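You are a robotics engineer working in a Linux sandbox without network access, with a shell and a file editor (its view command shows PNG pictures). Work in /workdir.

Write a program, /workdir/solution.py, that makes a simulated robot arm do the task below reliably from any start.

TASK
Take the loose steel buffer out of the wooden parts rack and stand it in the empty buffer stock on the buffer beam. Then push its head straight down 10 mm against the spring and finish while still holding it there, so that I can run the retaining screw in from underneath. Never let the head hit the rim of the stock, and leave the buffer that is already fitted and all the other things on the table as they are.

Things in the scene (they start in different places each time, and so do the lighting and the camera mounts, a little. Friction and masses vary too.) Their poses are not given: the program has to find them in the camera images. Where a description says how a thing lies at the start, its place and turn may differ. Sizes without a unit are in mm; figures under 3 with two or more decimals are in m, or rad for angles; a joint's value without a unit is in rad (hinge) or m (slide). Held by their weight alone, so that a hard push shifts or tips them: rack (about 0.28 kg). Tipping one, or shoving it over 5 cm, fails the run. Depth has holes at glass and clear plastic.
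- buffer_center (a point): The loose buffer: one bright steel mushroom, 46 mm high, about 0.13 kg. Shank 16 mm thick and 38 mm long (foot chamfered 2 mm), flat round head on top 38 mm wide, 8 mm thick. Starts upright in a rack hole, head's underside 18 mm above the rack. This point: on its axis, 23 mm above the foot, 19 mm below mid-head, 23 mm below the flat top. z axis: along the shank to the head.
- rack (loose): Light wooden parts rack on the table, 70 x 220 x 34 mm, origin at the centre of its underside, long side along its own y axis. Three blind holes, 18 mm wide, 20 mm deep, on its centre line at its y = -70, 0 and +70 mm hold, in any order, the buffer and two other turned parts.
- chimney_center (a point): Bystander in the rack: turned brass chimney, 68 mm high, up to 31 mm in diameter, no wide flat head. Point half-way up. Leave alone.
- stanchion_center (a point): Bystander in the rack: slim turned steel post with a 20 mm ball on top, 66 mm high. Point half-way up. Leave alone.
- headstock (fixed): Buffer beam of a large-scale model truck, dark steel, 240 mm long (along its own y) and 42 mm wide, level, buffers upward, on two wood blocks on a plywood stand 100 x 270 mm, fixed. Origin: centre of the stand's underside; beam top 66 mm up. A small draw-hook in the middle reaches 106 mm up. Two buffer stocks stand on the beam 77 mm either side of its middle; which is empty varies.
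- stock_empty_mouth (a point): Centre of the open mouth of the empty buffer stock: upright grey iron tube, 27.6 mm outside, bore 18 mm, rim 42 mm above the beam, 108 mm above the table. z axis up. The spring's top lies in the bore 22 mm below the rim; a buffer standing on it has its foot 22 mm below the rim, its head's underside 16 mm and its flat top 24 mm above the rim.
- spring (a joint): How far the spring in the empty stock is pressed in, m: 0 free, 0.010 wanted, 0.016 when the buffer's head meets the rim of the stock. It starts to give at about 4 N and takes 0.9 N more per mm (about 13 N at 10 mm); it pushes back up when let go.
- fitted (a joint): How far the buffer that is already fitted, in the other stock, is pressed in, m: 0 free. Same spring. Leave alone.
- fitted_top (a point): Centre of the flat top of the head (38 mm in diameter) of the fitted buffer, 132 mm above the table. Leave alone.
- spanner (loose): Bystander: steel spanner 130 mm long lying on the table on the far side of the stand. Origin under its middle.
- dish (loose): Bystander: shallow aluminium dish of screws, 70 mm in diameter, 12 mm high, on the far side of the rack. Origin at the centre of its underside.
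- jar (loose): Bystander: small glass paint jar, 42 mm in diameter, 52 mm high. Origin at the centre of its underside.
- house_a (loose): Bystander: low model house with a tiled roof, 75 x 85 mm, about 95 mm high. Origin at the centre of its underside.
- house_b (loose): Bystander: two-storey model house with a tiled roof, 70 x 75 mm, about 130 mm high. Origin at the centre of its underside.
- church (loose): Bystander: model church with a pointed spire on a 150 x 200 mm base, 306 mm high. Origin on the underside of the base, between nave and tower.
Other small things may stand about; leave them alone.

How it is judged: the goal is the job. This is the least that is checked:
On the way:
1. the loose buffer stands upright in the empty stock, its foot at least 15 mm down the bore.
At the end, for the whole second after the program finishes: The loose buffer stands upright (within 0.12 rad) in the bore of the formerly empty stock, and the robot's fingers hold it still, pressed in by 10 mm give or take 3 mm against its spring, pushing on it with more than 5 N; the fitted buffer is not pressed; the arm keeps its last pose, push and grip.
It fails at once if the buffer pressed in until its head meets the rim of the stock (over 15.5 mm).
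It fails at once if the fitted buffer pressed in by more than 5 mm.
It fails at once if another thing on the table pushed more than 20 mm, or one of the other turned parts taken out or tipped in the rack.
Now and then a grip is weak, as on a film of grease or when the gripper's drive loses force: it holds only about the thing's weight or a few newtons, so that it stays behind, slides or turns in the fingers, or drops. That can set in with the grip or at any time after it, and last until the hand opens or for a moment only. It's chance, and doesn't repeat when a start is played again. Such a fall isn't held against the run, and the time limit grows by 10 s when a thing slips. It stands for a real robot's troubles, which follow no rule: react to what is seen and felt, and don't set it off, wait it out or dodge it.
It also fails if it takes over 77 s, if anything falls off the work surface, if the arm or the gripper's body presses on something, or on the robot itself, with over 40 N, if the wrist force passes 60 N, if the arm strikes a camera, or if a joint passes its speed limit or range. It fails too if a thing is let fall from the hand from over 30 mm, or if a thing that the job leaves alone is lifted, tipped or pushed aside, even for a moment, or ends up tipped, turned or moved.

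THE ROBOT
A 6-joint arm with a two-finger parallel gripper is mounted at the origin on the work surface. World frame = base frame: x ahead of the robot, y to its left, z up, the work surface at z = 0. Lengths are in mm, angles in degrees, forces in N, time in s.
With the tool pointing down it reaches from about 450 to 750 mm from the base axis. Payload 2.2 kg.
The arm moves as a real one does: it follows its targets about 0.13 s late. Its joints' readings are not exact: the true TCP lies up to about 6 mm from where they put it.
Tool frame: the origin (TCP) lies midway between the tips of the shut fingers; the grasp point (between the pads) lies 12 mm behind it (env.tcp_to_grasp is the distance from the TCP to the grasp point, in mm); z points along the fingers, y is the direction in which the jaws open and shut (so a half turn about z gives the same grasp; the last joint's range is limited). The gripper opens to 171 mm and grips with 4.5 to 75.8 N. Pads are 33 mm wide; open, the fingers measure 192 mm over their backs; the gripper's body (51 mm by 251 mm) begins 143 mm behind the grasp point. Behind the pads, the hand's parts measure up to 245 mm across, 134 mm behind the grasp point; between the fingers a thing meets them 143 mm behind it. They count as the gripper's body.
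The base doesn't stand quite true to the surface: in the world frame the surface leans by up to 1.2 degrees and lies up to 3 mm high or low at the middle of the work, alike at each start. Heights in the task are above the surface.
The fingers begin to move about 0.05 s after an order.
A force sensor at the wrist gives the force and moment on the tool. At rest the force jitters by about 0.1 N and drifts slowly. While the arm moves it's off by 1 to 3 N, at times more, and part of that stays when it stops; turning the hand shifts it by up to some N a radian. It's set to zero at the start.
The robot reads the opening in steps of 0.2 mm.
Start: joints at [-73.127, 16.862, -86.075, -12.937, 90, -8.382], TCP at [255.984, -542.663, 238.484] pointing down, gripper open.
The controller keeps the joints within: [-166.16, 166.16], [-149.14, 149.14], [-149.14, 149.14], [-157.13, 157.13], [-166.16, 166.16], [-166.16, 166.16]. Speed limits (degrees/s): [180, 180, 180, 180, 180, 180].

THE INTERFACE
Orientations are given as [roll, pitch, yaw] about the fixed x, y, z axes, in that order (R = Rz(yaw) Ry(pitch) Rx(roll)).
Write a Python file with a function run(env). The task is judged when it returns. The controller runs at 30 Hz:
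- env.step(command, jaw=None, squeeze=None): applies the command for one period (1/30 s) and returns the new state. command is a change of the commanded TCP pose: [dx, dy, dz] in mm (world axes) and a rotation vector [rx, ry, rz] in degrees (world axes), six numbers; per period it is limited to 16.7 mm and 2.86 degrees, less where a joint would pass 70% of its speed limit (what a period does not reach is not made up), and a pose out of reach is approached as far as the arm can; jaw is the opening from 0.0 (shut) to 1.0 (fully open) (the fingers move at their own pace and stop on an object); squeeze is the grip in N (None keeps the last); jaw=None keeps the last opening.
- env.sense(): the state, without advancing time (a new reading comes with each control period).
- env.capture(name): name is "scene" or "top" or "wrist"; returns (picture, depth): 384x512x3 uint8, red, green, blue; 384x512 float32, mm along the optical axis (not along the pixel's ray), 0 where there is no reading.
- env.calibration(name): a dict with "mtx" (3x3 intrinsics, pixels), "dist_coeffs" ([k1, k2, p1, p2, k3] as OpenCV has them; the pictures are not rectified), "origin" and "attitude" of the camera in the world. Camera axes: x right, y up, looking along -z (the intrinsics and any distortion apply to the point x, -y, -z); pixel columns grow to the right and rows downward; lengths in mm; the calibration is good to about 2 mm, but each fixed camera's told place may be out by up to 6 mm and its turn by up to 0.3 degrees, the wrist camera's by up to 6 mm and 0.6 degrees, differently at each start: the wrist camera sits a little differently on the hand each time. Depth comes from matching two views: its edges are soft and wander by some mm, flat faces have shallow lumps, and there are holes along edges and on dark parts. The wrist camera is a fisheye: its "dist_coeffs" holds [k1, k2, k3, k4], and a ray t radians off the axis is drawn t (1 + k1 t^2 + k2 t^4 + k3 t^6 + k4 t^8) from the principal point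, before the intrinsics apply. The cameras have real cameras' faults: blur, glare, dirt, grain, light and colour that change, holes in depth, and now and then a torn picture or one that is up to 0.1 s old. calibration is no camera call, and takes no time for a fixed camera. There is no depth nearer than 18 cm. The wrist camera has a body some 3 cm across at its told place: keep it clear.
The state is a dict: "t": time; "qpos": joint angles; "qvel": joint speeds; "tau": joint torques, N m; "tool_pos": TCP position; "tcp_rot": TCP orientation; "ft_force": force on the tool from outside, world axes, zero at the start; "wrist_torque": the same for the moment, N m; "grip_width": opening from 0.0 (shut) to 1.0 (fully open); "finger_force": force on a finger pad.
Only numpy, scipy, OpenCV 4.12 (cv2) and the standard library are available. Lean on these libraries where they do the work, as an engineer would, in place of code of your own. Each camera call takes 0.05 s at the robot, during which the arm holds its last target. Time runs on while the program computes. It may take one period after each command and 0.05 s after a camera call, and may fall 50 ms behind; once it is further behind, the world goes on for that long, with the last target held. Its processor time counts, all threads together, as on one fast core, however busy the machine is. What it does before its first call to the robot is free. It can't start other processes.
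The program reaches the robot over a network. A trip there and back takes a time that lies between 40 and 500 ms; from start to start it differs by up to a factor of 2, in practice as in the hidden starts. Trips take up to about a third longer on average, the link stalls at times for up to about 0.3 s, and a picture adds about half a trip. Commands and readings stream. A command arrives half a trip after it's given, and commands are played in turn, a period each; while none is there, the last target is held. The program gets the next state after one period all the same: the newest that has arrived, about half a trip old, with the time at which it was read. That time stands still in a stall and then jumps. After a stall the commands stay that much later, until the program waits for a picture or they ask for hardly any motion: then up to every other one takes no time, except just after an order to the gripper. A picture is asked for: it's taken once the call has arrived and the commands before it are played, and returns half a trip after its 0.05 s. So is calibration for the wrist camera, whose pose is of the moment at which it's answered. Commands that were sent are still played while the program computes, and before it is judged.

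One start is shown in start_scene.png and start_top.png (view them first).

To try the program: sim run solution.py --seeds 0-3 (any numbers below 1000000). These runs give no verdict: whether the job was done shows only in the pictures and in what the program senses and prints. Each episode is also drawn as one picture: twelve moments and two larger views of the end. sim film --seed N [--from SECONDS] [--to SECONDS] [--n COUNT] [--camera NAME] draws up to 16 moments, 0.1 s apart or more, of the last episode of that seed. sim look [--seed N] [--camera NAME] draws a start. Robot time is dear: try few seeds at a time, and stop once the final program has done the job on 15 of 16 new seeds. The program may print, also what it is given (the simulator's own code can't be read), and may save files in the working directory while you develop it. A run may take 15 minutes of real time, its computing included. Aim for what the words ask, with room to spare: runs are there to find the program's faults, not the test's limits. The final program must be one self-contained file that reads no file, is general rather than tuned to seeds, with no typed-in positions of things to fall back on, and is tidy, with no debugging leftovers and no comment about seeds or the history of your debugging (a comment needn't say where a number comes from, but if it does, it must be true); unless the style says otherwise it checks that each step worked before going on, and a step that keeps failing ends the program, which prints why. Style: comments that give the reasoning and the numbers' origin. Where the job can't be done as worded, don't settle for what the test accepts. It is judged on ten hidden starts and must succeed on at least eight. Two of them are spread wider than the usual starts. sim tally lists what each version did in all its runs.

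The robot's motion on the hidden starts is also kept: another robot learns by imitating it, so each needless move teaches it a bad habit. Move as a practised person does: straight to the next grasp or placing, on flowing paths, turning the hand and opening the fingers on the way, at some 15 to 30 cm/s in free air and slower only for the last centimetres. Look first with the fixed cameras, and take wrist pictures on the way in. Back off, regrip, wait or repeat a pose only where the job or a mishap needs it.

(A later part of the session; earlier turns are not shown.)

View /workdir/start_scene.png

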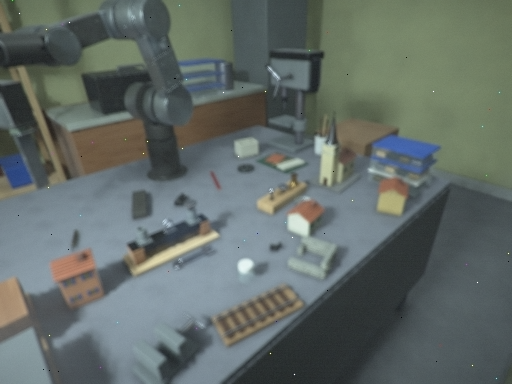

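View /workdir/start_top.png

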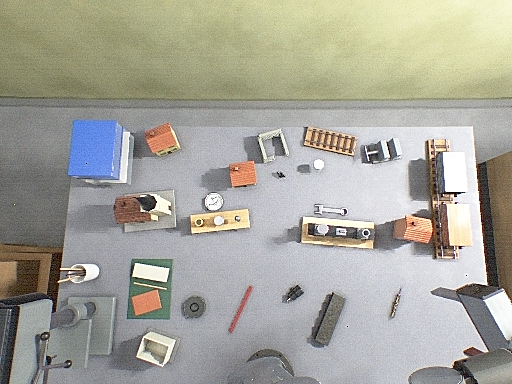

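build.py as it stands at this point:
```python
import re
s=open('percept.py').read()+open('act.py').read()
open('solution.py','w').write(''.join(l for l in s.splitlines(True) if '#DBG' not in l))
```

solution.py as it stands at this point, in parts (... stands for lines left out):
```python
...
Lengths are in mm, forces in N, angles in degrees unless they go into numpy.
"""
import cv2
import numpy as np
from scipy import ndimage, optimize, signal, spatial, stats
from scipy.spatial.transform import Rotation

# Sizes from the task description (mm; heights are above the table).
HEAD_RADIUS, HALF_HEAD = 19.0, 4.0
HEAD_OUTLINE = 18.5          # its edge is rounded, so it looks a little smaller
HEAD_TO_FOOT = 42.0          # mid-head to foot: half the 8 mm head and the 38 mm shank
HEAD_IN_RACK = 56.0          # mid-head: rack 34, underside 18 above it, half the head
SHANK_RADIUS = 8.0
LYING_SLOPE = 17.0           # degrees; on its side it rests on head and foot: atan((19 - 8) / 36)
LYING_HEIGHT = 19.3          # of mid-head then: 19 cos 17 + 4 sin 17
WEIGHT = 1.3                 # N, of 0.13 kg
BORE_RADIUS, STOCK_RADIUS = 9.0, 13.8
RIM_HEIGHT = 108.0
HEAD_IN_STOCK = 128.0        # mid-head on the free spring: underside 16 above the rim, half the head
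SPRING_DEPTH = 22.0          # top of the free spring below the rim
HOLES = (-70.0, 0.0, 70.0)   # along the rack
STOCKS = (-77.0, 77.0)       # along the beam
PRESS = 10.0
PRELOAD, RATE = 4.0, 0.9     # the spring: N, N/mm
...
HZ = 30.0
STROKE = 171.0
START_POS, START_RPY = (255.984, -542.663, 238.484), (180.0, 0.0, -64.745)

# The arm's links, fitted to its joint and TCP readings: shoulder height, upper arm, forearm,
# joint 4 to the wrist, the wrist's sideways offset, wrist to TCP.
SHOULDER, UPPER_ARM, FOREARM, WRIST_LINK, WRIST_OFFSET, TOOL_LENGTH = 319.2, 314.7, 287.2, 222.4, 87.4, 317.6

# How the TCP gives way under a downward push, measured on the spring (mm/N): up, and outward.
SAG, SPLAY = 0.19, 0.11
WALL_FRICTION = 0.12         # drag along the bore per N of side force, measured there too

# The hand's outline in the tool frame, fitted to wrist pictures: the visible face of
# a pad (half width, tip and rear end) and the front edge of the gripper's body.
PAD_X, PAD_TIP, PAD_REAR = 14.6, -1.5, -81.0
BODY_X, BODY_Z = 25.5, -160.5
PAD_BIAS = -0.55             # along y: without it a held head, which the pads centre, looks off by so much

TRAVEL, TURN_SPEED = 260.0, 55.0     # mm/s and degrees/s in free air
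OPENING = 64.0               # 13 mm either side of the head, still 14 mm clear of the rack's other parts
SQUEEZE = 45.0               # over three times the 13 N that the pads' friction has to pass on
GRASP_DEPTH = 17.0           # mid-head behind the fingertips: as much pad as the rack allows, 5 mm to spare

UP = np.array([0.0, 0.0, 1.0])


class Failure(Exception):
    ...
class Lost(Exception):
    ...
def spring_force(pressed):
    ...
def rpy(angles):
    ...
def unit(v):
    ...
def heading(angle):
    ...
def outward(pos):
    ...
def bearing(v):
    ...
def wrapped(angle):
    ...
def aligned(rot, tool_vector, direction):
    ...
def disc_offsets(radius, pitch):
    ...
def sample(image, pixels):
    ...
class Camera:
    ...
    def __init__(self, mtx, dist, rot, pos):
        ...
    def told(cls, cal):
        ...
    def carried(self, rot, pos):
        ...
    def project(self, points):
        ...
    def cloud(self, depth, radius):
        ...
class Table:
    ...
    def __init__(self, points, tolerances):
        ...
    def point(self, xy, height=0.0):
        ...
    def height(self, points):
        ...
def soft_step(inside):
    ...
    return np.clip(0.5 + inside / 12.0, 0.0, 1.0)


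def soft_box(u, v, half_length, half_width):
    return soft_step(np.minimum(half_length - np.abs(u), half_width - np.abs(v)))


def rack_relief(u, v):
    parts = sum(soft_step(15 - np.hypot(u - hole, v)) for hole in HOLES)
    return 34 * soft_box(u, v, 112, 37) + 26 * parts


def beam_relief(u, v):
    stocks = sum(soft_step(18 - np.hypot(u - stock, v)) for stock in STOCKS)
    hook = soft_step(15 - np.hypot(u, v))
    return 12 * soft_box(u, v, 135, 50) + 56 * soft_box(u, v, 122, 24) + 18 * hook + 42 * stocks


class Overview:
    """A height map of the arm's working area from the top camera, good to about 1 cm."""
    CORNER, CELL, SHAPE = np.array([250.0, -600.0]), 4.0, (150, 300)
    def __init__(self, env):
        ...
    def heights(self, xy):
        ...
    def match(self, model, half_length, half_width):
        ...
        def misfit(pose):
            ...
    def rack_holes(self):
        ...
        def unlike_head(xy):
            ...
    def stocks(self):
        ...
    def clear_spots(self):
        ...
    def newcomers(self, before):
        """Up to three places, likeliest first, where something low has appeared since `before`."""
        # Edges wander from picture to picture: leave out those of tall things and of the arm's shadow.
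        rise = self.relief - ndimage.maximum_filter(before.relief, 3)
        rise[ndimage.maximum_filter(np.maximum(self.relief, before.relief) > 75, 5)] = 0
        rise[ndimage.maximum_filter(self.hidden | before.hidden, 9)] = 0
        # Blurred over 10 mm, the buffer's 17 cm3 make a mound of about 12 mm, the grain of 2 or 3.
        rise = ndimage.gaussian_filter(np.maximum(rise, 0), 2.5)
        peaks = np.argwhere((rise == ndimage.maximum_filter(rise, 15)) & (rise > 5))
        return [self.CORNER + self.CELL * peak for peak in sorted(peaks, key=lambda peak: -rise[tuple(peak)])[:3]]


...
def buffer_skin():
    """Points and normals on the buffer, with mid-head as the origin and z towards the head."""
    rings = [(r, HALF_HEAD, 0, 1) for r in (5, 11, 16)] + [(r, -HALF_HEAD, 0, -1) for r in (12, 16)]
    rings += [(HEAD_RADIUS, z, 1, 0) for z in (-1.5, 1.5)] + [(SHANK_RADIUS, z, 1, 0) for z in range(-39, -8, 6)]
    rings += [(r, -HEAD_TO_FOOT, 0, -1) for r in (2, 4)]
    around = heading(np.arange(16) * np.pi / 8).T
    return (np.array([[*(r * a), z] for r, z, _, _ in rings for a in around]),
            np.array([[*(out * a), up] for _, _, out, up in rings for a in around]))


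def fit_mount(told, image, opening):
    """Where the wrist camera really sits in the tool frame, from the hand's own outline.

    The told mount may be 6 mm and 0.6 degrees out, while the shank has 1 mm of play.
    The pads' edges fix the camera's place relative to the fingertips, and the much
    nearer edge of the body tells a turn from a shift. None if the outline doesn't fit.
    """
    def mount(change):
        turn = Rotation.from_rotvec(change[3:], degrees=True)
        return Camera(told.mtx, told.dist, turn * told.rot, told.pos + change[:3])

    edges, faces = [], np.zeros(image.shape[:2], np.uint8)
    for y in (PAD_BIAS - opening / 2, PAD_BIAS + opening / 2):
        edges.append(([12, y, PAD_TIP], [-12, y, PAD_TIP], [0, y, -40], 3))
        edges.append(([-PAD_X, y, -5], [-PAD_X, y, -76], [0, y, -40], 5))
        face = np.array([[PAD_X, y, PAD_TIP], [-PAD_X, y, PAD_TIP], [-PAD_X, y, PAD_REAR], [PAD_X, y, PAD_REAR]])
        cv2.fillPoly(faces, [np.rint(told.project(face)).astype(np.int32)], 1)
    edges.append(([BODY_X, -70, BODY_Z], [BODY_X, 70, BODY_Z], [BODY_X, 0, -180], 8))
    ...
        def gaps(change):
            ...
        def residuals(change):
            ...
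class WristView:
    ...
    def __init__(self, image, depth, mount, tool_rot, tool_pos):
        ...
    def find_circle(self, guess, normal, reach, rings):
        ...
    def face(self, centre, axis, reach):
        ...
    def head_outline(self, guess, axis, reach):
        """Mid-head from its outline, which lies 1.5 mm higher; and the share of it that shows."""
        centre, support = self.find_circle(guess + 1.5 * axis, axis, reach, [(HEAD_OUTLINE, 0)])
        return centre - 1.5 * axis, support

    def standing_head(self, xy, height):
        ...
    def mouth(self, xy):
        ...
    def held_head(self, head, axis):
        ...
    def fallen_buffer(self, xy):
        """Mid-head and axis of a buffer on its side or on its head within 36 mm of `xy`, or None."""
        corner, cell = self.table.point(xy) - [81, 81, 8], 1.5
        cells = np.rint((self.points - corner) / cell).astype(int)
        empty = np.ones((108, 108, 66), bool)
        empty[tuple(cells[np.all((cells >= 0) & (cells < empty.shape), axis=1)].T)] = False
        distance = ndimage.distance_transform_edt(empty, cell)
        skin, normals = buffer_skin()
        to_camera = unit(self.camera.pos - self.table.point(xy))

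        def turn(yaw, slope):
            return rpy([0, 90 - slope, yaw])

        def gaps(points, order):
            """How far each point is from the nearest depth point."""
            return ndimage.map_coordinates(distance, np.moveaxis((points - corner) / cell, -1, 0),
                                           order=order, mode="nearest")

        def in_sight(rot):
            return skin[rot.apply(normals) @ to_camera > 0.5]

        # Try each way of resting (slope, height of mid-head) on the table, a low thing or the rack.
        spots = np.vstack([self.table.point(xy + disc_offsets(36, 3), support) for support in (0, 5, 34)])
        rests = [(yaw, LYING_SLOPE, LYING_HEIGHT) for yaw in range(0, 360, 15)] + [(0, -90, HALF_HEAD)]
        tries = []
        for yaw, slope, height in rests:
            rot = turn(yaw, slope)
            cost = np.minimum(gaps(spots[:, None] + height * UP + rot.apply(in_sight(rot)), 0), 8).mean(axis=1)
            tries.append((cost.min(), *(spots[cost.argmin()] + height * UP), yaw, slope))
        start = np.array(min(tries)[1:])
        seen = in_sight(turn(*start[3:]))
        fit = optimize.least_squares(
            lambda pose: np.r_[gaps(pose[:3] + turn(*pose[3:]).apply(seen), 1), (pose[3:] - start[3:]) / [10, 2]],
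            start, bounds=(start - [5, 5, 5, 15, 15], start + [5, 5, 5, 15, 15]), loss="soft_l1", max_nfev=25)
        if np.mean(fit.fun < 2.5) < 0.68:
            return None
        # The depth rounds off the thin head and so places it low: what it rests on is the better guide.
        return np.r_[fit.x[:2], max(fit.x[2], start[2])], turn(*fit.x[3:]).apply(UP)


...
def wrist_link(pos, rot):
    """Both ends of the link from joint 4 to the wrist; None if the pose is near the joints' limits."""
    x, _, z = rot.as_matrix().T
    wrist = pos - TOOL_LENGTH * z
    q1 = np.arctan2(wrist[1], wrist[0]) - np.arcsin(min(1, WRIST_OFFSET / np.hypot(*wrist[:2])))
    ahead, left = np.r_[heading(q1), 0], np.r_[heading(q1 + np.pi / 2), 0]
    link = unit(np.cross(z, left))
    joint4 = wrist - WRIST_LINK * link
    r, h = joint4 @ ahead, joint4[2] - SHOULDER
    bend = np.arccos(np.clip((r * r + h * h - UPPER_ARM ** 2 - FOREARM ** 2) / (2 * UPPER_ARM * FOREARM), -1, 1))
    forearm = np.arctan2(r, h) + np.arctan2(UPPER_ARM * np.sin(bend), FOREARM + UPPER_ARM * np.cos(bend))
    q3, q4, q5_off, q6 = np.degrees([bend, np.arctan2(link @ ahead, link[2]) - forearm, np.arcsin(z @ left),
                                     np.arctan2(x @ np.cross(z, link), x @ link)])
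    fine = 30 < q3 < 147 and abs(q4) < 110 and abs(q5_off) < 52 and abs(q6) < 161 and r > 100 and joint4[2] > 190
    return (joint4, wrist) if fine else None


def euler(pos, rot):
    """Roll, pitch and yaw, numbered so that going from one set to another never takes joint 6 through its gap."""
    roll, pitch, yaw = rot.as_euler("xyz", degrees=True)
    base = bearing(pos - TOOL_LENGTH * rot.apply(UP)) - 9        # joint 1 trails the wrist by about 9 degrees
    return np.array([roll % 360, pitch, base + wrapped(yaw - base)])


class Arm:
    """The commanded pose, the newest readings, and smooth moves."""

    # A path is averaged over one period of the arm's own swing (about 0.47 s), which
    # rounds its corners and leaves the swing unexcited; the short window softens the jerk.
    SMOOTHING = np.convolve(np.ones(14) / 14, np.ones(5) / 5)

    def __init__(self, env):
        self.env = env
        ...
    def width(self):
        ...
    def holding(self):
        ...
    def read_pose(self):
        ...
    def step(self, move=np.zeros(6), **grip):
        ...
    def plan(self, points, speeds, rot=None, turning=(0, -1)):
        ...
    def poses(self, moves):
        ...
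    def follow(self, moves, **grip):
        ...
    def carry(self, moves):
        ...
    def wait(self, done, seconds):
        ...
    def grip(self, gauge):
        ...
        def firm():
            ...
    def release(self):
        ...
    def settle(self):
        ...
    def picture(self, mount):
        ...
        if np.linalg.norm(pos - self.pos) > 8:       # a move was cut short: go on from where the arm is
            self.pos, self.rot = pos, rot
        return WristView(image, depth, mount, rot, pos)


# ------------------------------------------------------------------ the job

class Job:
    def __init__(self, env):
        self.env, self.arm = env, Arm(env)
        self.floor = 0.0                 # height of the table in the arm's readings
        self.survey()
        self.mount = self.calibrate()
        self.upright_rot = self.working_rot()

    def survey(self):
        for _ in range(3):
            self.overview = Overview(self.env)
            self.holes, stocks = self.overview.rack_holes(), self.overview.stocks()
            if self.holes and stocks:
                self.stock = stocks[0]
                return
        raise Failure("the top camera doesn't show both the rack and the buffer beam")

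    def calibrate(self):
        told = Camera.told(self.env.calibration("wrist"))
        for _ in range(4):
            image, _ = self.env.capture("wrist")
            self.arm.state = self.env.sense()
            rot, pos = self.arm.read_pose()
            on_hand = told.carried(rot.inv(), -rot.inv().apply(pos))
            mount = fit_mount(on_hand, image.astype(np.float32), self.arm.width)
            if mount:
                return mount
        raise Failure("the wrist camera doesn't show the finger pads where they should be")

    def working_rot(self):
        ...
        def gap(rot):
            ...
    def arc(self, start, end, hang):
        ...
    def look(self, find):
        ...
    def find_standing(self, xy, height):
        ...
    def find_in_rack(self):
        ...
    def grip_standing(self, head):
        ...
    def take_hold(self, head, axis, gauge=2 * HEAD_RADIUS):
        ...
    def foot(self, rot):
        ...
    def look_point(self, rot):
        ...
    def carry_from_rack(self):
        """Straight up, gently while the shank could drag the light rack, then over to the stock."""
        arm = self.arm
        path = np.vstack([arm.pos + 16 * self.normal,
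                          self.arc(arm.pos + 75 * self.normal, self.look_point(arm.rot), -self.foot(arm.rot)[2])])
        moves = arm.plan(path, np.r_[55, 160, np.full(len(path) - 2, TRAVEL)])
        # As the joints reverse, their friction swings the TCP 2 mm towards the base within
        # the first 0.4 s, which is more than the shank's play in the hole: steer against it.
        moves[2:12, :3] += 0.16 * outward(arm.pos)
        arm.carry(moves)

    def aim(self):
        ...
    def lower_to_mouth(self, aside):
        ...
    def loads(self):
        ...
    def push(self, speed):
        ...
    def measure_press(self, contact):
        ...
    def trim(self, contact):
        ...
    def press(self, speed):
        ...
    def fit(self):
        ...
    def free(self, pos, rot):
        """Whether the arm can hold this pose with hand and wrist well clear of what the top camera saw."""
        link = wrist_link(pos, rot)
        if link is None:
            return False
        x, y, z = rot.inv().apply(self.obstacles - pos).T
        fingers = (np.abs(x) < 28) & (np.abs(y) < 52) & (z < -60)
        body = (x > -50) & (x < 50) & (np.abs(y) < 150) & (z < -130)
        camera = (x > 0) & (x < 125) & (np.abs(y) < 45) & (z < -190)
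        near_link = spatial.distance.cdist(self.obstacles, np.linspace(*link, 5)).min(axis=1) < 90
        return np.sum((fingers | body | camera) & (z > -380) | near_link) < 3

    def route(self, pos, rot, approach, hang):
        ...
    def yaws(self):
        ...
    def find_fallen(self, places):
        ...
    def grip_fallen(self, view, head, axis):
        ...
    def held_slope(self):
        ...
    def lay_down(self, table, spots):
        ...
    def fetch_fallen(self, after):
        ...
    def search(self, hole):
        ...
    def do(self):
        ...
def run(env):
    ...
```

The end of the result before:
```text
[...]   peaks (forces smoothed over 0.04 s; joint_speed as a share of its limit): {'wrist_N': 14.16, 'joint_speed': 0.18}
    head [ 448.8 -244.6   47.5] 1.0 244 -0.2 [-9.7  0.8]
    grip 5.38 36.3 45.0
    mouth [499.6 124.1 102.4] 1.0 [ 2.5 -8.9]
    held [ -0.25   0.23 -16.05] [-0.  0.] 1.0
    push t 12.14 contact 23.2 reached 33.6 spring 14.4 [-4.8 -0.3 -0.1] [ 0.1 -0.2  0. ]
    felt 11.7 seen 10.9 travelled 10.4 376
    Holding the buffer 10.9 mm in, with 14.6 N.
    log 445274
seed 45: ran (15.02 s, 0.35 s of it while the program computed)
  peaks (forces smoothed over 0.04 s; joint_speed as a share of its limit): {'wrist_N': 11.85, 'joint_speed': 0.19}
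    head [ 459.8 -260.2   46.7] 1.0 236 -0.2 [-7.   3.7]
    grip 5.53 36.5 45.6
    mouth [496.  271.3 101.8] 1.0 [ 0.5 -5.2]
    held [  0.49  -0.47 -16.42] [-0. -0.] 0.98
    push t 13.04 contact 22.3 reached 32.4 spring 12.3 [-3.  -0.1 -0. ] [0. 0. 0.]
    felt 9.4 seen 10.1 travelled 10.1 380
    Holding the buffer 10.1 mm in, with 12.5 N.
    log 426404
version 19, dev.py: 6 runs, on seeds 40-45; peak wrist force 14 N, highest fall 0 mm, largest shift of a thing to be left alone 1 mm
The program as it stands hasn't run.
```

```bash
cd /workdir; python3 - <<'E'
s=open('percept.py').read()
s=s.replace("still 14 mm clear of the rack's other parts","still about 10 mm clear of the rack's other parts")
s=s.replace('''# How the TCP gives way under a downward push, measured on the spring (mm/N): up, and outward.
SAG, SPLAY = 0.19, 0.11
WALL_FRICTION = 0.12         # drag along the bore per N of side force, measured there too''','''# Typical values seen when pressing the spring: how far the TCP gives way, up and outward
# (mm per N of push), and the drag along the bore per N of side force.
SAG, SPLAY, WALL_FRICTION = 0.19, 0.11, 0.12''')
s=s.replace("the grain of 2 or 3.","the grain of up to 4.")
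s=s.replace("# Sizes from the task description (mm; heights are above the table).","# Sizes from the task description, or following from it (heights are above the table).")
s=s.replace("HEAD_OUTLINE = 18.5          # its edge is rounded, so it looks a little smaller\n","")
s=s.replace("\nTRAVEL, TURN_SPEED","\nHEAD_OUTLINE = 18.5          # the head's edge is rounded, so in the pictures it's a little smaller\n\nTRAVEL, TURN_SPEED")
s=s.replace('"""Mid-head from its outline, which lies 1.5 mm higher; and the share of it that shows."""','"""Mid-head from its outline, taken to lie 1.5 mm higher; and the share of it that shows."""')
s=s.replace("    edges, faces = [], np","    # An edge is its two ends, a point on its inner side, and the number of pieces to cut it into.\n    edges, faces = [], np")
s=s.replace("    rings = [(r, HALF_HEAD","    # A ring is its radius, its z, and its normal's outward and z parts.\n    rings = [(r, HALF_HEAD")
s=s.replace("        if np.mean(fit.fun < 2.5) < 0.68:","        if np.mean(fit.fun < 2.5) < 0.68:       # a buffer mostly gives 0.9, other things under 0.6")
s=s.replace("        corner, cell = self.table.point(xy)","        # A grid about the place holds the distance to the nearest depth point.\n        corner, cell = self.table.point(xy)")
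s=s.replace("def rack_relief(u, v):\n",'def rack_relief(u, v):\n    """Heights along (u) and across (v) the rack, as the blurred depth shows them."""\n').replace("def beam_relief(u, v):\n",'def beam_relief(u, v):\n    """The same for stand, beam, hook and stocks; both stocks alike, as either may be the empty one."""\n')
open('percept.py','w').write(s)
s=open('act.py').read()
s=s.replace("(about 0.47 s)","(about half a second)")
s=s.replace('''        # As the joints reverse, their friction swings the TCP 2 mm towards the base within
        # the first 0.4 s, which is more than the shank's play in the hole: steer against it.''','''        # As the arm starts upward the TCP swings about 2 mm towards the base, which is more
        # than the shank's play in the hole: steer 1.6 mm against it in the first 0.4 s.''')
s=s.replace('''class Job:
    def __init__(self, env):
        self.env, self.arm = env, Arm(env)
        self.floor = 0.0                 # height of the table in the arm's readings
''','''class Job:
    """The steps of the job, and what is known so far, in the frame of the arm's readings."""

    def __init__(self, env):
        self.env, self.arm = env, Arm(env)
        self.floor, self.normal = 0.0, UP    # the table's height and normal where last seen
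        self.head = self.axis = None         # the held buffer, in the tool frame
        self.mouth = None                    # centre of the empty stock's mouth
        self.unloaded = None                 # the force reading with the buffer hanging free
        self.obstacles = None                # points that a leaning hand must keep away from
''')
s=s.replace("    def survey(self):\n",'    def survey(self):\n        """Find the rack\'s holes and the empty stock in the top camera."""\n')
s=s.replace("    def calibrate(self):\n",'    def calibrate(self):\n        """The wrist camera in the tool frame, from a picture of the open hand at rest."""\n')
s=s.replace("    fine = 30 < q3","    # Within the joints' ranges with some margin, the wrist not folded back, joint 4 well above the table.\n    fine = 30 < q3")
s=s.replace("        x, y, z = rot.inv().apply(self.obstacles - pos).T\n","        # Boxes round the hand's parts in the tool frame, grown by 10 to 25 mm for the top camera's error.\n        x, y, z = rot.inv().apply(self.obstacles - pos).T\n")
open('act.py','w').write(s)
E
cat > skew.py <<'E'

_al=aligned;_gs=Job.grip_standing
def _g(s,head):
    global aligned
    aligned=lambda r,a,b:_al(r,a,b)*rpy(SKEW)
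    _gs(s,head);aligned=_al;s.axis=-UP
Job.grip_standing=_g
E
F='look \|printed\|face\|drawn\| run$\|misfit\|agree\|True False$\|False False$'
(cat percept.py act.py wrap.py skew.py; echo "SKEW=[-4,0,0]") > dev_s.py; sim run dev_s.py --seeds 46 | grep -v "$F"
(cat percept.py act.py wrap.py skew.py; echo "SKEW=[2,9,0]") > dev_s.py; sim run dev_s.py --seeds 47 | grep -v "$F"
python3 build.py; awk 'length>120' solution.py; sed -n 315,500p solution.py
```

```text
seed 46: ran (14.68 s, 0.13 s of it while the program computed)
  peaks (forces smoothed over 0.04 s; joint_speed as a share of its limit): {'wrist_N': 13.2, 'joint_speed': 0.14}
    head [ 576.7 -163.6   47.9] 1.0 245 0.2 [-1.9  0.8]
    grip 6.05 36.3 45.0
    mouth [474.7 121.5  99.5] 1.0 [-2.4 -7. ]
    held [ -0.42   0.5  -17.07] [-0.6  3.1] 0.98
    push t 12.68 contact 21.4 reached 31.9 spring 13.6 [-3.7  0.5 -0.1] [0.1 0.5 0. ]
    felt 10.8 seen 10.1 travelled 10.6 377
    Holding the buffer 10.6 mm in, with 13.7 N.
    log 437605
seed 47: ran (16.29 s, 0.17 s of it while the program computed)
  peaks (forces smoothed over 0.04 s; joint_speed as a share of its limit): {'wrist_N': 12.83, 'joint_speed': 0.3}
    head [ 628.9 -189.4   50.3] 1.0 238 -0.1 [-12.3  -9.6]
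    grip 6.15 36.3 45.0
    mouth [537.6 365.5 103.6] 1.0 [ 3.2 -8.1]
    held [  2.78  -0.13 -15.79] [ 9.5 -1.2] 1.0
    push t 14.28 contact 22.8 reached 32.5 spring 12.8 [-4.8 -1.3 -0.1] [-0.1  0.  -0. ]
    felt 9.9 seen 10.0 travelled 9.7 407
    Holding the buffer 9.9 mm in, with 12.9 N.
    log 451223
    edges.append(([BODY_X, -70, BODY_Z], [BODY_X, 70, BODY_Z], [BODY_X, 0, -180], 8))
    pieces = np.concatenate([np.linspace(a, b, 8 * n).reshape(n, 8, 3) for a, b, _, n in edges])
    inside = np.array([point for _, _, point, n in edges for _ in range(n)], float)
    on_body = np.arange(len(pieces)) >= len(pieces) - edges[-1][3]
    middles = pieces.mean(axis=1)

    # First the pads' red faces, anywhere within 10 pixels of where they are expected.
    redness = (image[..., 0] - image[..., 1:].mean(axis=2)) / (image.mean(axis=2) + 20)
    fringe = cv2.dilate(faces, np.ones((7, 7))) - faces
    x, y, w, h = cv2.boundingRect(fringe)
    template = (faces / faces.sum() - fringe / fringe.sum()).astype(np.float32)[y:y + h, x:x + w]
    window = np.clip(redness, 0, 0.25)[y - 10:y + h + 10, x - 10:x + w + 10]
    shift = np.array(cv2.minMaxLoc(cv2.matchTemplate(window, template, cv2.TM_CCORR))[3]) - 10.0
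    mm_per_pixel = np.linalg.norm(told.pos - [0, 0, -40]) / told.mtx[0, 0]
    change = np.r_[told.rot.apply(np.r_[-shift * mm_per_pixel, 0.0]), np.zeros(3)]

    # Then the edges, each searched along its normal, within fewer pixels each round.
    steps = np.arange(-8, 8.01, 0.125)
    for pad_reach, body_reach in ((3, 0), (3, 4), (2, 2)):
        camera = mount(change)
        pixels, centres = camera.project(pieces), camera.project(middles)
        outward = unit((pixels[:, -1] - pixels[:, 0])[:, ::-1] * [1, -1])
        outward *= np.sign(np.sum((centres - camera.project(inside)) * outward, axis=1))[:, None]
        profiles = sample(image, pixels[:, :, None] + outward[:, None, None] * steps[:, None]).mean(axis=1)
        slopes = 8 * ndimage.gaussian_filter1d(profiles, 5, axis=1, order=1)
        # A pad is darker than the table in green and blue; the body may be lighter or darker.
        strength = np.where(on_body[:, None], np.abs(slopes).mean(axis=2), slopes[..., 1:].mean(axis=2))
        strength *= np.abs(steps) < np.where(on_body, body_reach, pad_reach)[:, None]
        found = centres + outward * steps[strength.argmax(axis=1), None]
        weight = np.clip(strength.max(axis=1) / 6, 0, 1)

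        def gaps(change):
            return np.sum((mount(change).project(middles) - found) * outward, axis=1)

        def residuals(change):
            # In units of the expected spread: 0.25 pixel for an edge (outliers are
            # played down), and about half the stated limits for the mount.
            r = gaps(change) / 0.25
            return np.r_[weight * r / (1 + r * r / 2) ** 0.3, change[:3] / 3.5, change[3:] / 0.3]

        change = optimize.least_squares(residuals, change, max_nfev=12).x
    agreeing = (np.abs(gaps(change)) < 0.6) & (weight > 0.2)
    plausible = np.abs(change[:3]).max() < 10 and np.abs(change[3:]).max() < 1.2
    return mount(change) if plausible and agreeing[~on_body].mean() > 0.7 else None


class WristView:
    """One wrist picture, in the frame of the arm's readings at that moment."""

    def __init__(self, image, depth, mount, tool_rot, tool_pos):
        self.image = image.astype(np.float32)
        self.tool_rot, self.tool_pos = tool_rot, tool_pos
        self.camera = mount.carried(tool_rot, tool_pos)
        points = self.camera.cloud(depth, 150)      # 43 degrees off the axis
        self.points = points[np.hypot(*(points - tool_pos)[:, :2].T) < 260]
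        self.table = Table(self.points, (10, 6, 3, 2, 2))

    def find_circle(self, guess, normal, reach, rings):
        """Centre of concentric circles in the plane through `guess`, within `reach` of it.

        A ring is (radius, sign): +1 is lighter outside, -1 darker, 0 any change of colour.
        Also returns the share of the first ring along which an edge is really there.
        """
        pitch, count = 0.5, 48
        axes = unit(np.cross(normal, self.camera.rot.apply([1, 0, 0])))
        axes = np.array([axes, np.cross(normal, axes)])
        n = int(reach / pitch)
        m = n + int(max(radius for radius, _ in rings) / pitch) + 4
        grid = np.moveaxis(np.mgrid[-m:m + 1, -m:m + 1], 0, -1) * pitch
        patch = cv2.GaussianBlur(sample(self.image, self.camera.project(guess + grid @ axes)), (0, 0), 1.0)
        down, right = np.gradient(patch, pitch, axis=(0, 1))
        votes = np.zeros((len(rings), count, 2 * n + 1, 2 * n + 1), np.float32)
        for k in range(count):
            c, s = heading(2 * np.pi * k / count)
            for ring, (radius, sign) in enumerate(rings):
                spot, size = (m + s * radius / pitch, m + c * radius / pitch), (2 * n + 1, 2 * n + 1)
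                slope = c * cv2.getRectSubPix(down, size, spot) + s * cv2.getRectSubPix(right, size, spot)
                votes[ring, k] = np.maximum(sign * slope.mean(axis=2), 0) if sign else np.abs(slope).mean(axis=2)
        # The square root lets a faint edge all round outvote a bright glint on one side.
        # The blur keeps the peak central where a rounded edge makes the radius uncertain.
        score = ndimage.gaussian_filter(np.sqrt(votes).sum(axis=(0, 1)), 0.6 / pitch)
        i, j = np.unravel_index(score.argmax(), score.shape)
        peak = ndimage.center_of_mass(np.maximum(score - 0.95 * score.max(), 0)
                                      * (np.hypot(*(np.indices(score.shape).T - [i, j]).T) < 4))
        support = np.mean(votes[0, :, i, j] > 0.015 * patch.mean())
        return guess + (np.array(peak) - n) * pitch @ axes, support

    def face(self, centre, axis, reach):
        """Depth points over a head's face, up to `reach` along its axis from `centre`."""
        along = (self.points - centre) @ axis
        aside = np.linalg.norm(self.points - centre - np.outer(along, axis), axis=1)
        return self.points[(aside < HEAD_RADIUS - 5) & (np.abs(along) < reach)]

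    def head_outline(self, guess, axis, reach):
        """Mid-head from its outline, taken to lie 1.5 mm higher; and the share of it that shows."""
        centre, support = self.find_circle(guess + 1.5 * axis, axis, reach, [(HEAD_OUTLINE, 0)])
        return centre - 1.5 * axis, support

    def standing_head(self, xy, height):
        """Mid-head of an upright buffer expected within 28 mm of `xy` at `height`, or None."""
        centre, support = self.head_outline(self.table.point(xy, height), self.table.normal, 28)
        rise = self.table.height(self.face(centre, self.table.normal, 200)) - height - HALF_HEAD
        # The other parts stand some 20 mm higher. Glare can blank the depth; then the outline decides.
        flat = len(rise) < 30 or np.mean(np.abs(rise) < 5) > 0.8
        return centre if flat and support > 0.7 else None

    def mouth(self, xy):
        """Centre of the stock's mouth, a dark bore within a lighter rim, within 22 mm of `xy`; or None."""
        centre, support = self.find_circle(self.table.point(xy, RIM_HEIGHT), self.table.normal, 22,
                                           [(BORE_RADIUS, 1), (STOCK_RADIUS, -1)])
        return centre if support > 0.7 else None

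    def held_head(self, head, axis):
        """Mid-head and axis of the held buffer in the tool frame, measured near the expected ones.

        A slip may have let it slide along the pads or turn between them; the soft pads even
        leave it a few degrees askew across the jaws. What the picture doesn't show stays as expected.
        """
        centre, axis = self.tool_pos + self.tool_rot.apply(head), self.tool_rot.apply(axis)
        for reach in (35, 12):
            face = self.face(centre, axis, reach) - centre
            if len(face) > 60:
                across = linalg.null_space(axis[None])
                terms, rise = np.c_[face @ across, np.ones(len(face))], face @ axis
                plane = optimize.least_squares(lambda p: terms @ p - rise, [0, 0, np.median(rise)],
                                               loss="cauchy", f_scale=1.0).x
                top = centre + plane[2] * axis
                # The depth's lumps alone tilt the face by about 0.015: trust a slope as far as it exceeds that.
                steep = plane[:2] @ plane[:2]
                axis = unit(axis - across @ plane[:2] * steep / (steep + 0.025 ** 2))
                centre = top - HALF_HEAD * axis
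            found, support = self.head_outline(centre, axis, 10)
            if support > 0.7:
                centre = found
        head = self.tool_rot.inv().apply(centre - self.tool_pos)
        # The pads centre the head about as exactly as the picture places it: take the mean.
        return head * [1, 0.5, 1], self.tool_rot.inv().apply(axis)

    def fallen_buffer(self, xy):
        """Mid-head and axis of a buffer on its side or on its head within 36 mm of `xy`, or None."""
        # A grid about the place holds the distance to the nearest depth point.
        corner, cell = self.table.point(xy) - [81, 81, 8], 1.5
        cells = np.rint((self.points - corner) / cell).astype(int)
        empty = np.ones((108, 108, 66), bool)
        empty[tuple(cells[np.all((cells >= 0) & (cells < empty.shape), axis=1)].T)] = False
        distance = ndimage.distance_transform_edt(empty, cell)
        skin, normals = buffer_skin()
        to_camera = unit(self.camera.pos - self.table.point(xy))

        def turn(yaw, slope):
            return rpy([0, 90 - slope, yaw])

        def gaps(points, order):
            """How far each point is from the nearest depth point."""
            return ndimage.map_coordinates(distance, np.moveaxis((points - corner) / cell, -1, 0),
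                                           order=order, mode="nearest")

        def in_sight(rot):
            return skin[rot.apply(normals) @ to_camera > 0.5]

        # Try each way of resting (slope, height of mid-head) on the table, a low thing or the rack.
        spots = np.vstack([self.table.point(xy + disc_offsets(36, 3), support) for support in (0, 5, 34)])
        rests = [(yaw, LYING_SLOPE, LYING_HEIGHT) for yaw in range(0, 360, 15)] + [(0, -90, HALF_HEAD)]
        tries = []
        for yaw, slope, height in rests:
            rot = turn(yaw, slope)
            cost = np.minimum(gaps(spots[:, None] + height * UP + rot.apply(in_sight(rot)), 0), 8).mean(axis=1)
            tries.append((cost.min(), *(spots[cost.argmin()] + height * UP), yaw, slope))
        start = np.array(min(tries)[1:])
        seen = in_sight(turn(*start[3:]))
        fit = optimize.least_squares(
            lambda pose: np.r_[gaps(pose[:3] + turn(*pose[3:]).apply(seen), 1), (pose[3:] - start[3:]) / [10, 2]],
            start, bounds=(start - [5, 5, 5, 15, 15], start + [5, 5, 5, 15, 15]), loss="soft_l1", max_nfev=25)
        if np.mean(fit.fun < 2.5) < 0.68:       # a buffer mostly gives 0.9, other things under 0.6
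            return None
        # The depth rounds off the thin head and so places it low: what it rests on is the better guide.
        return np.r_[fit.x[:2], max(fit.x[2], start[2])], turn(*fit.x[3:]).apply(UP)


# ------------------------------------------------------------------ motion

def wrist_link(pos, rot):
    """Both ends of the link from joint 4 to the wrist; None if the pose is near the joints' limits."""
    x, _, z = rot.as_matrix().T
    wrist = pos - TOOL_LENGTH * z
    q1 = np.arctan2(wrist[1], wrist[0]) - np.arcsin(min(1, WRIST_OFFSET / np.hypot(*wrist[:2])))
```

```bash
cd /workdir; python3 - <<'E'
import re
s=open('percept.py').read()
a=s.index("def fit_mount");b=s.index("class WristView")
s=s[:a]+re.sub(r'\boutward\b','normals',s[a:b])+s[b:]
s=s.replace("        return centre if support > 0.7 else None\n\n    def held","        return centre if support > 0.8 else None\n\n    def held")
open('percept.py','w').write(s)
E
python3 build.py; grep -n "DBG\|mark\|print" solution.py; sim run solution.py --seeds 100-115 | grep -v printed; sim tally | tail -2
```

```text
887:                print(f"Holding the buffer {PRESS - short:.1f} mm in, with {spring_force(felt):.1f} N.")
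900:            print("The buffer slid or stuck; letting it stand on the spring and gripping it anew.")
919:            print("The foot missed the bore; aiming again.")
1093:                print(f"The buffer left the fingers at {self.arm.state['t']:.1f} s; looking for it.")
1102:        print(f"Stopped: {failure}.")
seed 100: ran (14.17 s, 0.14 s of it while the program computed)
  peaks (forces smoothed over 0.04 s; joint_speed as a share of its limit): {'wrist_N': 13.48, 'joint_speed': 0.14}
    Holding the buffer 10.4 mm in, with 13.4 N.
seed 101: ran (16.28 s, 0.07 s of it while the program computed)
  peaks (forces smoothed over 0.04 s; joint_speed as a share of its limit): {'wrist_N': 13.27, 'joint_speed': 0.16}
    Holding the buffer 10.2 mm in, with 13.2 N.
seed 102: ran (15.08 s, 0.35 s of it while the program computed)
  peaks (forces smoothed over 0.04 s; joint_speed as a share of its limit): {'wrist_N': 13.77, 'joint_speed': 0.17}
    Holding the buffer 10.8 mm in, with 14.1 N.
seed 103: ran (13.76 s, 0.1 s of it while the program computed)
  peaks (forces smoothed over 0.04 s; joint_speed as a share of its limit): {'wrist_N': 13.94, 'joint_speed': 0.23}
    Holding the buffer 10.9 mm in, with 14.0 N.
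seed 104: ran (15.18 s)
  peaks (forces smoothed over 0.04 s; joint_speed as a share of its limit): {'wrist_N': 13.34, 'joint_speed': 0.21}
    Holding the buffer 9.5 mm in, with 13.0 N.
seed 105: ran (16.01 s, 0.25 s of it while the program computed)
  peaks (forces smoothed over 0.04 s; joint_speed as a share of its limit): {'wrist_N': 13.85, 'joint_speed': 0.15}
    Holding the buffer 10.3 mm in, with 13.1 N.
seed 106: ran (15.8 s, 0.18 s of it while the program computed)
  peaks (forces smoothed over 0.04 s; joint_speed as a share of its limit): {'wrist_N': 13.67, 'joint_speed': 0.15}
    Holding the buffer 10.4 mm in, with 13.4 N.
seed 107: ran (14.93 s)
  peaks (forces smoothed over 0.04 s; joint_speed as a share of its limit): {'wrist_N': 12.95, 'joint_speed': 0.13}
    Holding the buffer 10.2 mm in, with 13.8 N.
seed 108: ran (14.16 s, 0.06 s of it while the program computed)
  peaks (forces smoothed over 0.04 s; joint_speed as a share of its limit): {'wrist_N': 12.99, 'joint_speed': 0.14}
    Holding the buffer 10.4 mm in, with 13.5 N.
seed 109: ran (16.58 s, 0.08 s of it while the program computed)
  peaks (forces smoothed over 0.04 s; joint_speed as a share of its limit): {'wrist_N': 15.41, 'joint_speed': 0.13}
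    Holding the buffer 10.0 mm in, with 13.8 N.
seed 110: ran (16.08 s, 0.11 s of it while the program computed)
  peaks (forces smoothed over 0.04 s; joint_speed as a share of its limit): {'wrist_N': 14.58, 'joint_speed': 0.17}
    Holding the buffer 10.1 mm in, with 13.4 N.
seed 111: ran (14.31 s, 0.15 s of it while the program computed)
  peaks (forces smoothed over 0.04 s; joint_speed as a share of its limit): {'wrist_N': 14.46, 'joint_speed': 0.13}
    Holding the buffer 10.7 mm in, with 13.0 N.
seed 112: ran (15.19 s, 0.07 s of it while the program computed)
  peaks (forces smoothed over 0.04 s; joint_speed as a share of its limit): {'wrist_N': 13.35, 'joint_speed': 0.15}
    Holding the buffer 9.8 mm in, with 12.8 N.
seed 113: ran (14.84 s, 0.17 s of it while the program computed)
  peaks (forces smoothed over 0.04 s; joint_speed as a share of its limit): {'wrist_N': 14.0, 'joint_speed': 0.2}
    Holding the buffer 10.5 mm in, with 14.0 N.
seed 114: ran (14.66 s, 0.1 s of it while the program computed)
  peaks (forces smoothed over 0.04 s; joint_speed as a share of its limit): {'wrist_N': 15.03, 'joint_speed': 0.24}
    Holding the buffer 10.3 mm in, with 13.7 N.
seed 115: ran (17.3 s, 0.07 s of it while the program computed)
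  peaks (forces smoothed over 0.04 s; joint_speed as a share of its limit): {'wrist_N': 13.23, 'joint_speed': 0.16}
    Holding the buffer 10.3 mm in, with 13.2 N.
seed 100 drawn, picture: /workdir/pics/film_81_100.png
seed 101 drawn, picture: /workdir/pics/film_81_101.png
seed 102 drawn, picture: /workdir/pics/film_81_102.png
seed 103 drawn, picture: /workdir/pics/film_81_103.png
seed 104 drawn, picture: /workdir/pics/film_81_104.png
seed 105 drawn, picture: /workdir/pics/film_81_105.png
seed 106 drawn, picture: /workdir/pics/film_81_106.png
seed 107 drawn, picture: /workdir/pics/film_81_107.png
seed 108 drawn, picture: /workdir/pics/film_81_108.png
seed 109 drawn, picture: /workdir/pics/film_81_109.png
seed 110 drawn, picture: /workdir/pics/film_81_110.png
seed 111 drawn, picture: /workdir/pics/film_81_111.png
seed 112 drawn, picture: /workdir/pics/film_81_112.png
seed 113 drawn, picture: /workdir/pics/film_81_113.png
seed 114 drawn, picture: /workdir/pics/film_81_114.png
seed 115 drawn, picture: /workdir/pics/film_81_115.png
16 run
version 21, dev_s.py: 1 runs, on seeds 47; peak wrist force 13 N, highest fall 0 mm, largest shift of a thing to be left alone 1 mm
version 22, solution.py as it stands: 16 runs, on seeds 100-115; peak wrist force 15 N, highest fall 0 mm, largest shift of a thing to be left alone 1 mm
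```

```bash
cd /workdir; python3 - <<'E'
import cv2,numpy as np
L=[cv2.imread('pics/film_81_%d.png'%s)[780:990,190:410] for s in range(100,116)]
cv2.imwrite('d/w.png',cv2.resize(np.vstack([np.hstack(L[i:i+4]) for i in range(0,16,4)]),None,fx=1.8,fy=1.8,interpolation=cv2.INTER_CUBIC))
E
mkdir -p dev && mv act.py percept.py build.py wrap.py drop.py inj.py skew.py dev*.py probe.py top*.py pad*.py circ.py lg.py pv.py t[0-9].py v*.py dev/; rm -rf __pycache__; ls; wc -l solution.py; sim tally | tail -1
```

View /workdir/d/w.png

View /workdir/pics/film_81_115.png

```text
d
dev
pics
solution.py
start_scene.png
start_top.png
1102 solution.py
version 22, solution.py as it stands: 16 runs, on seeds 100-115; peak wrist force 15 N, highest fall 0 mm, largest shift of a thing to be left alone 1 mm
```

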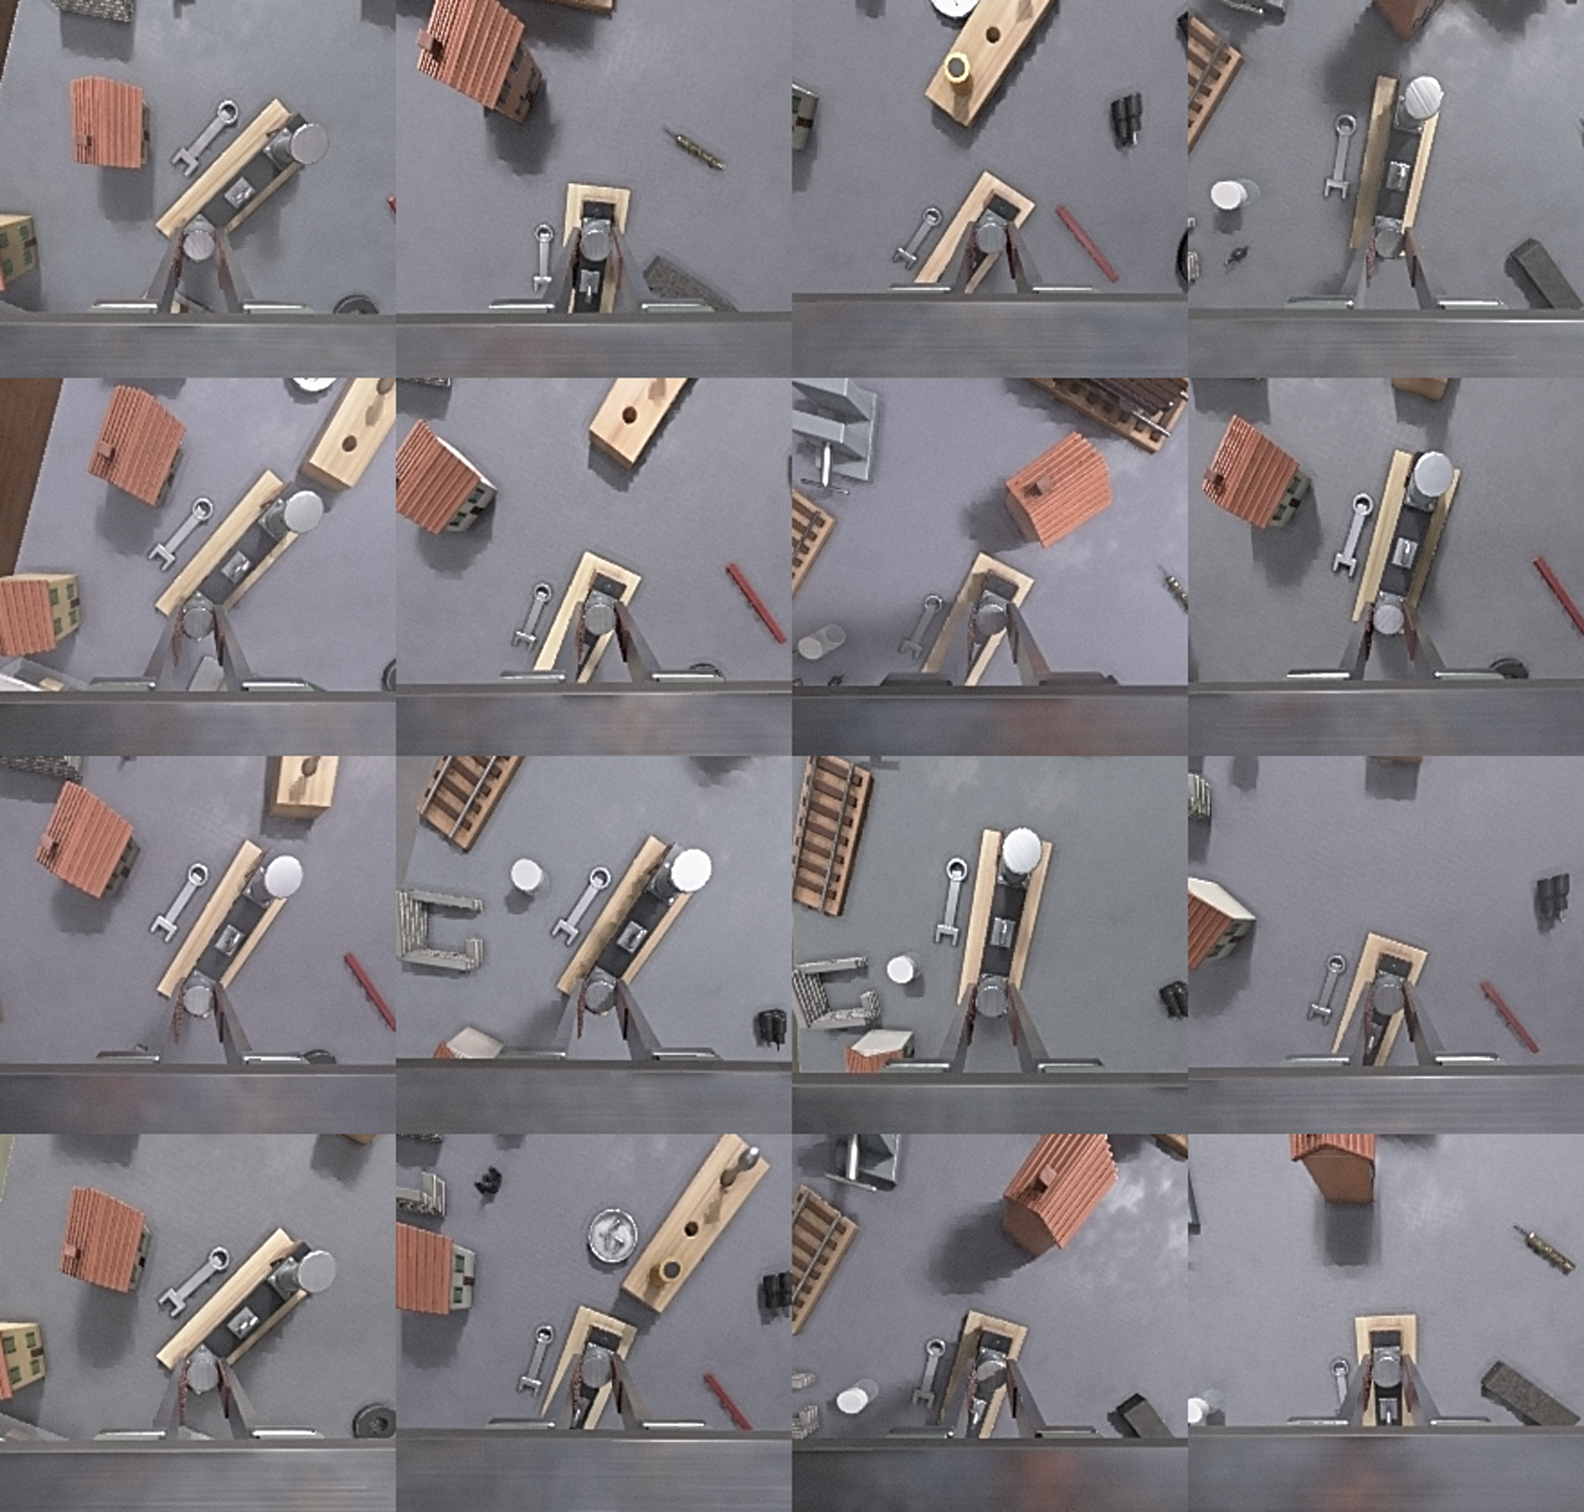

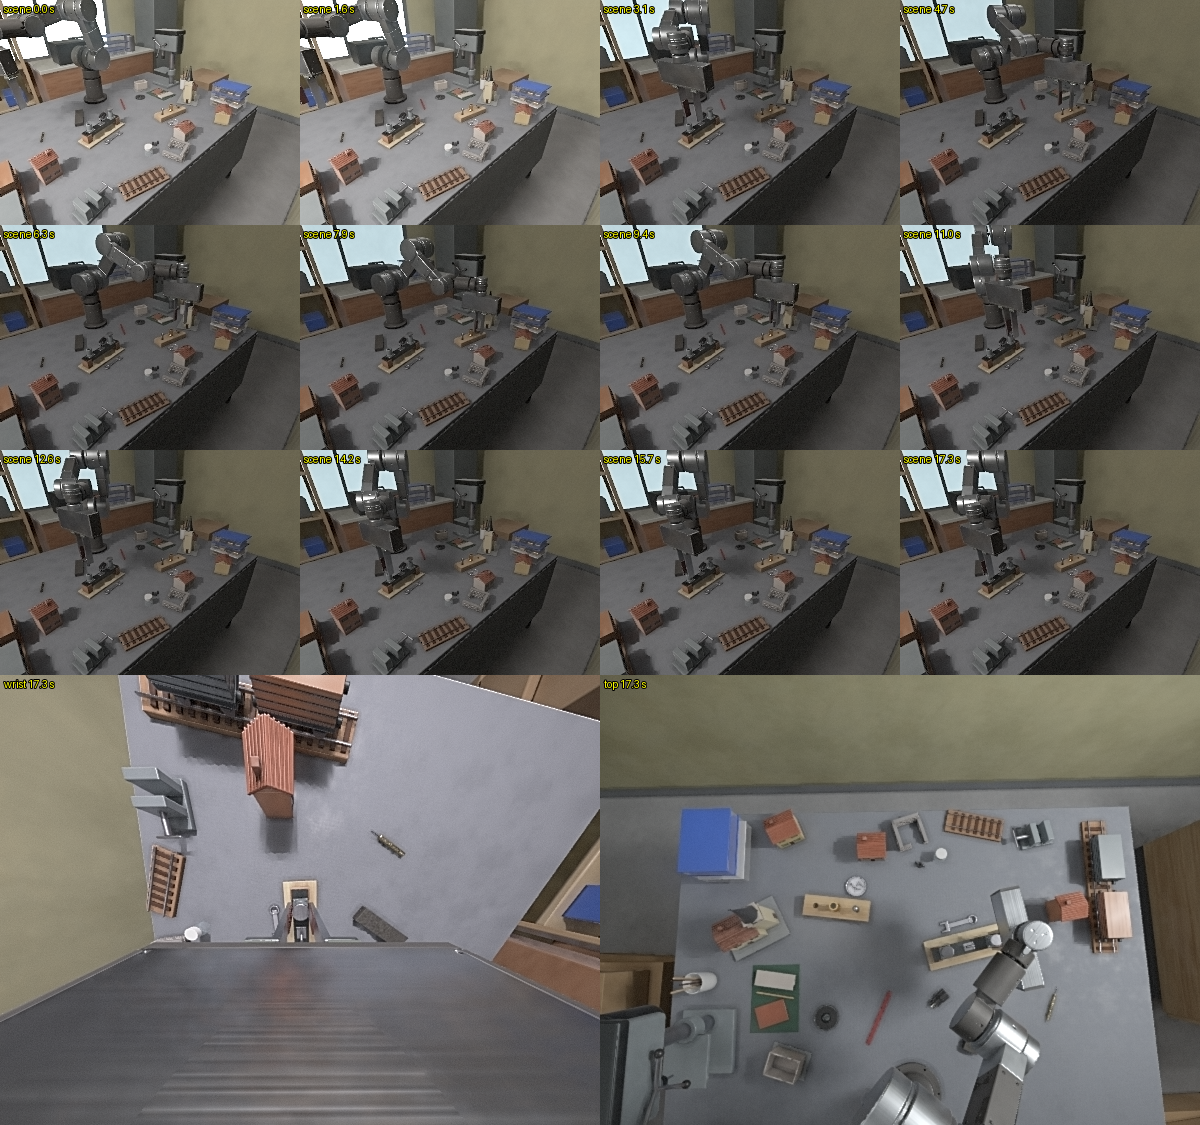

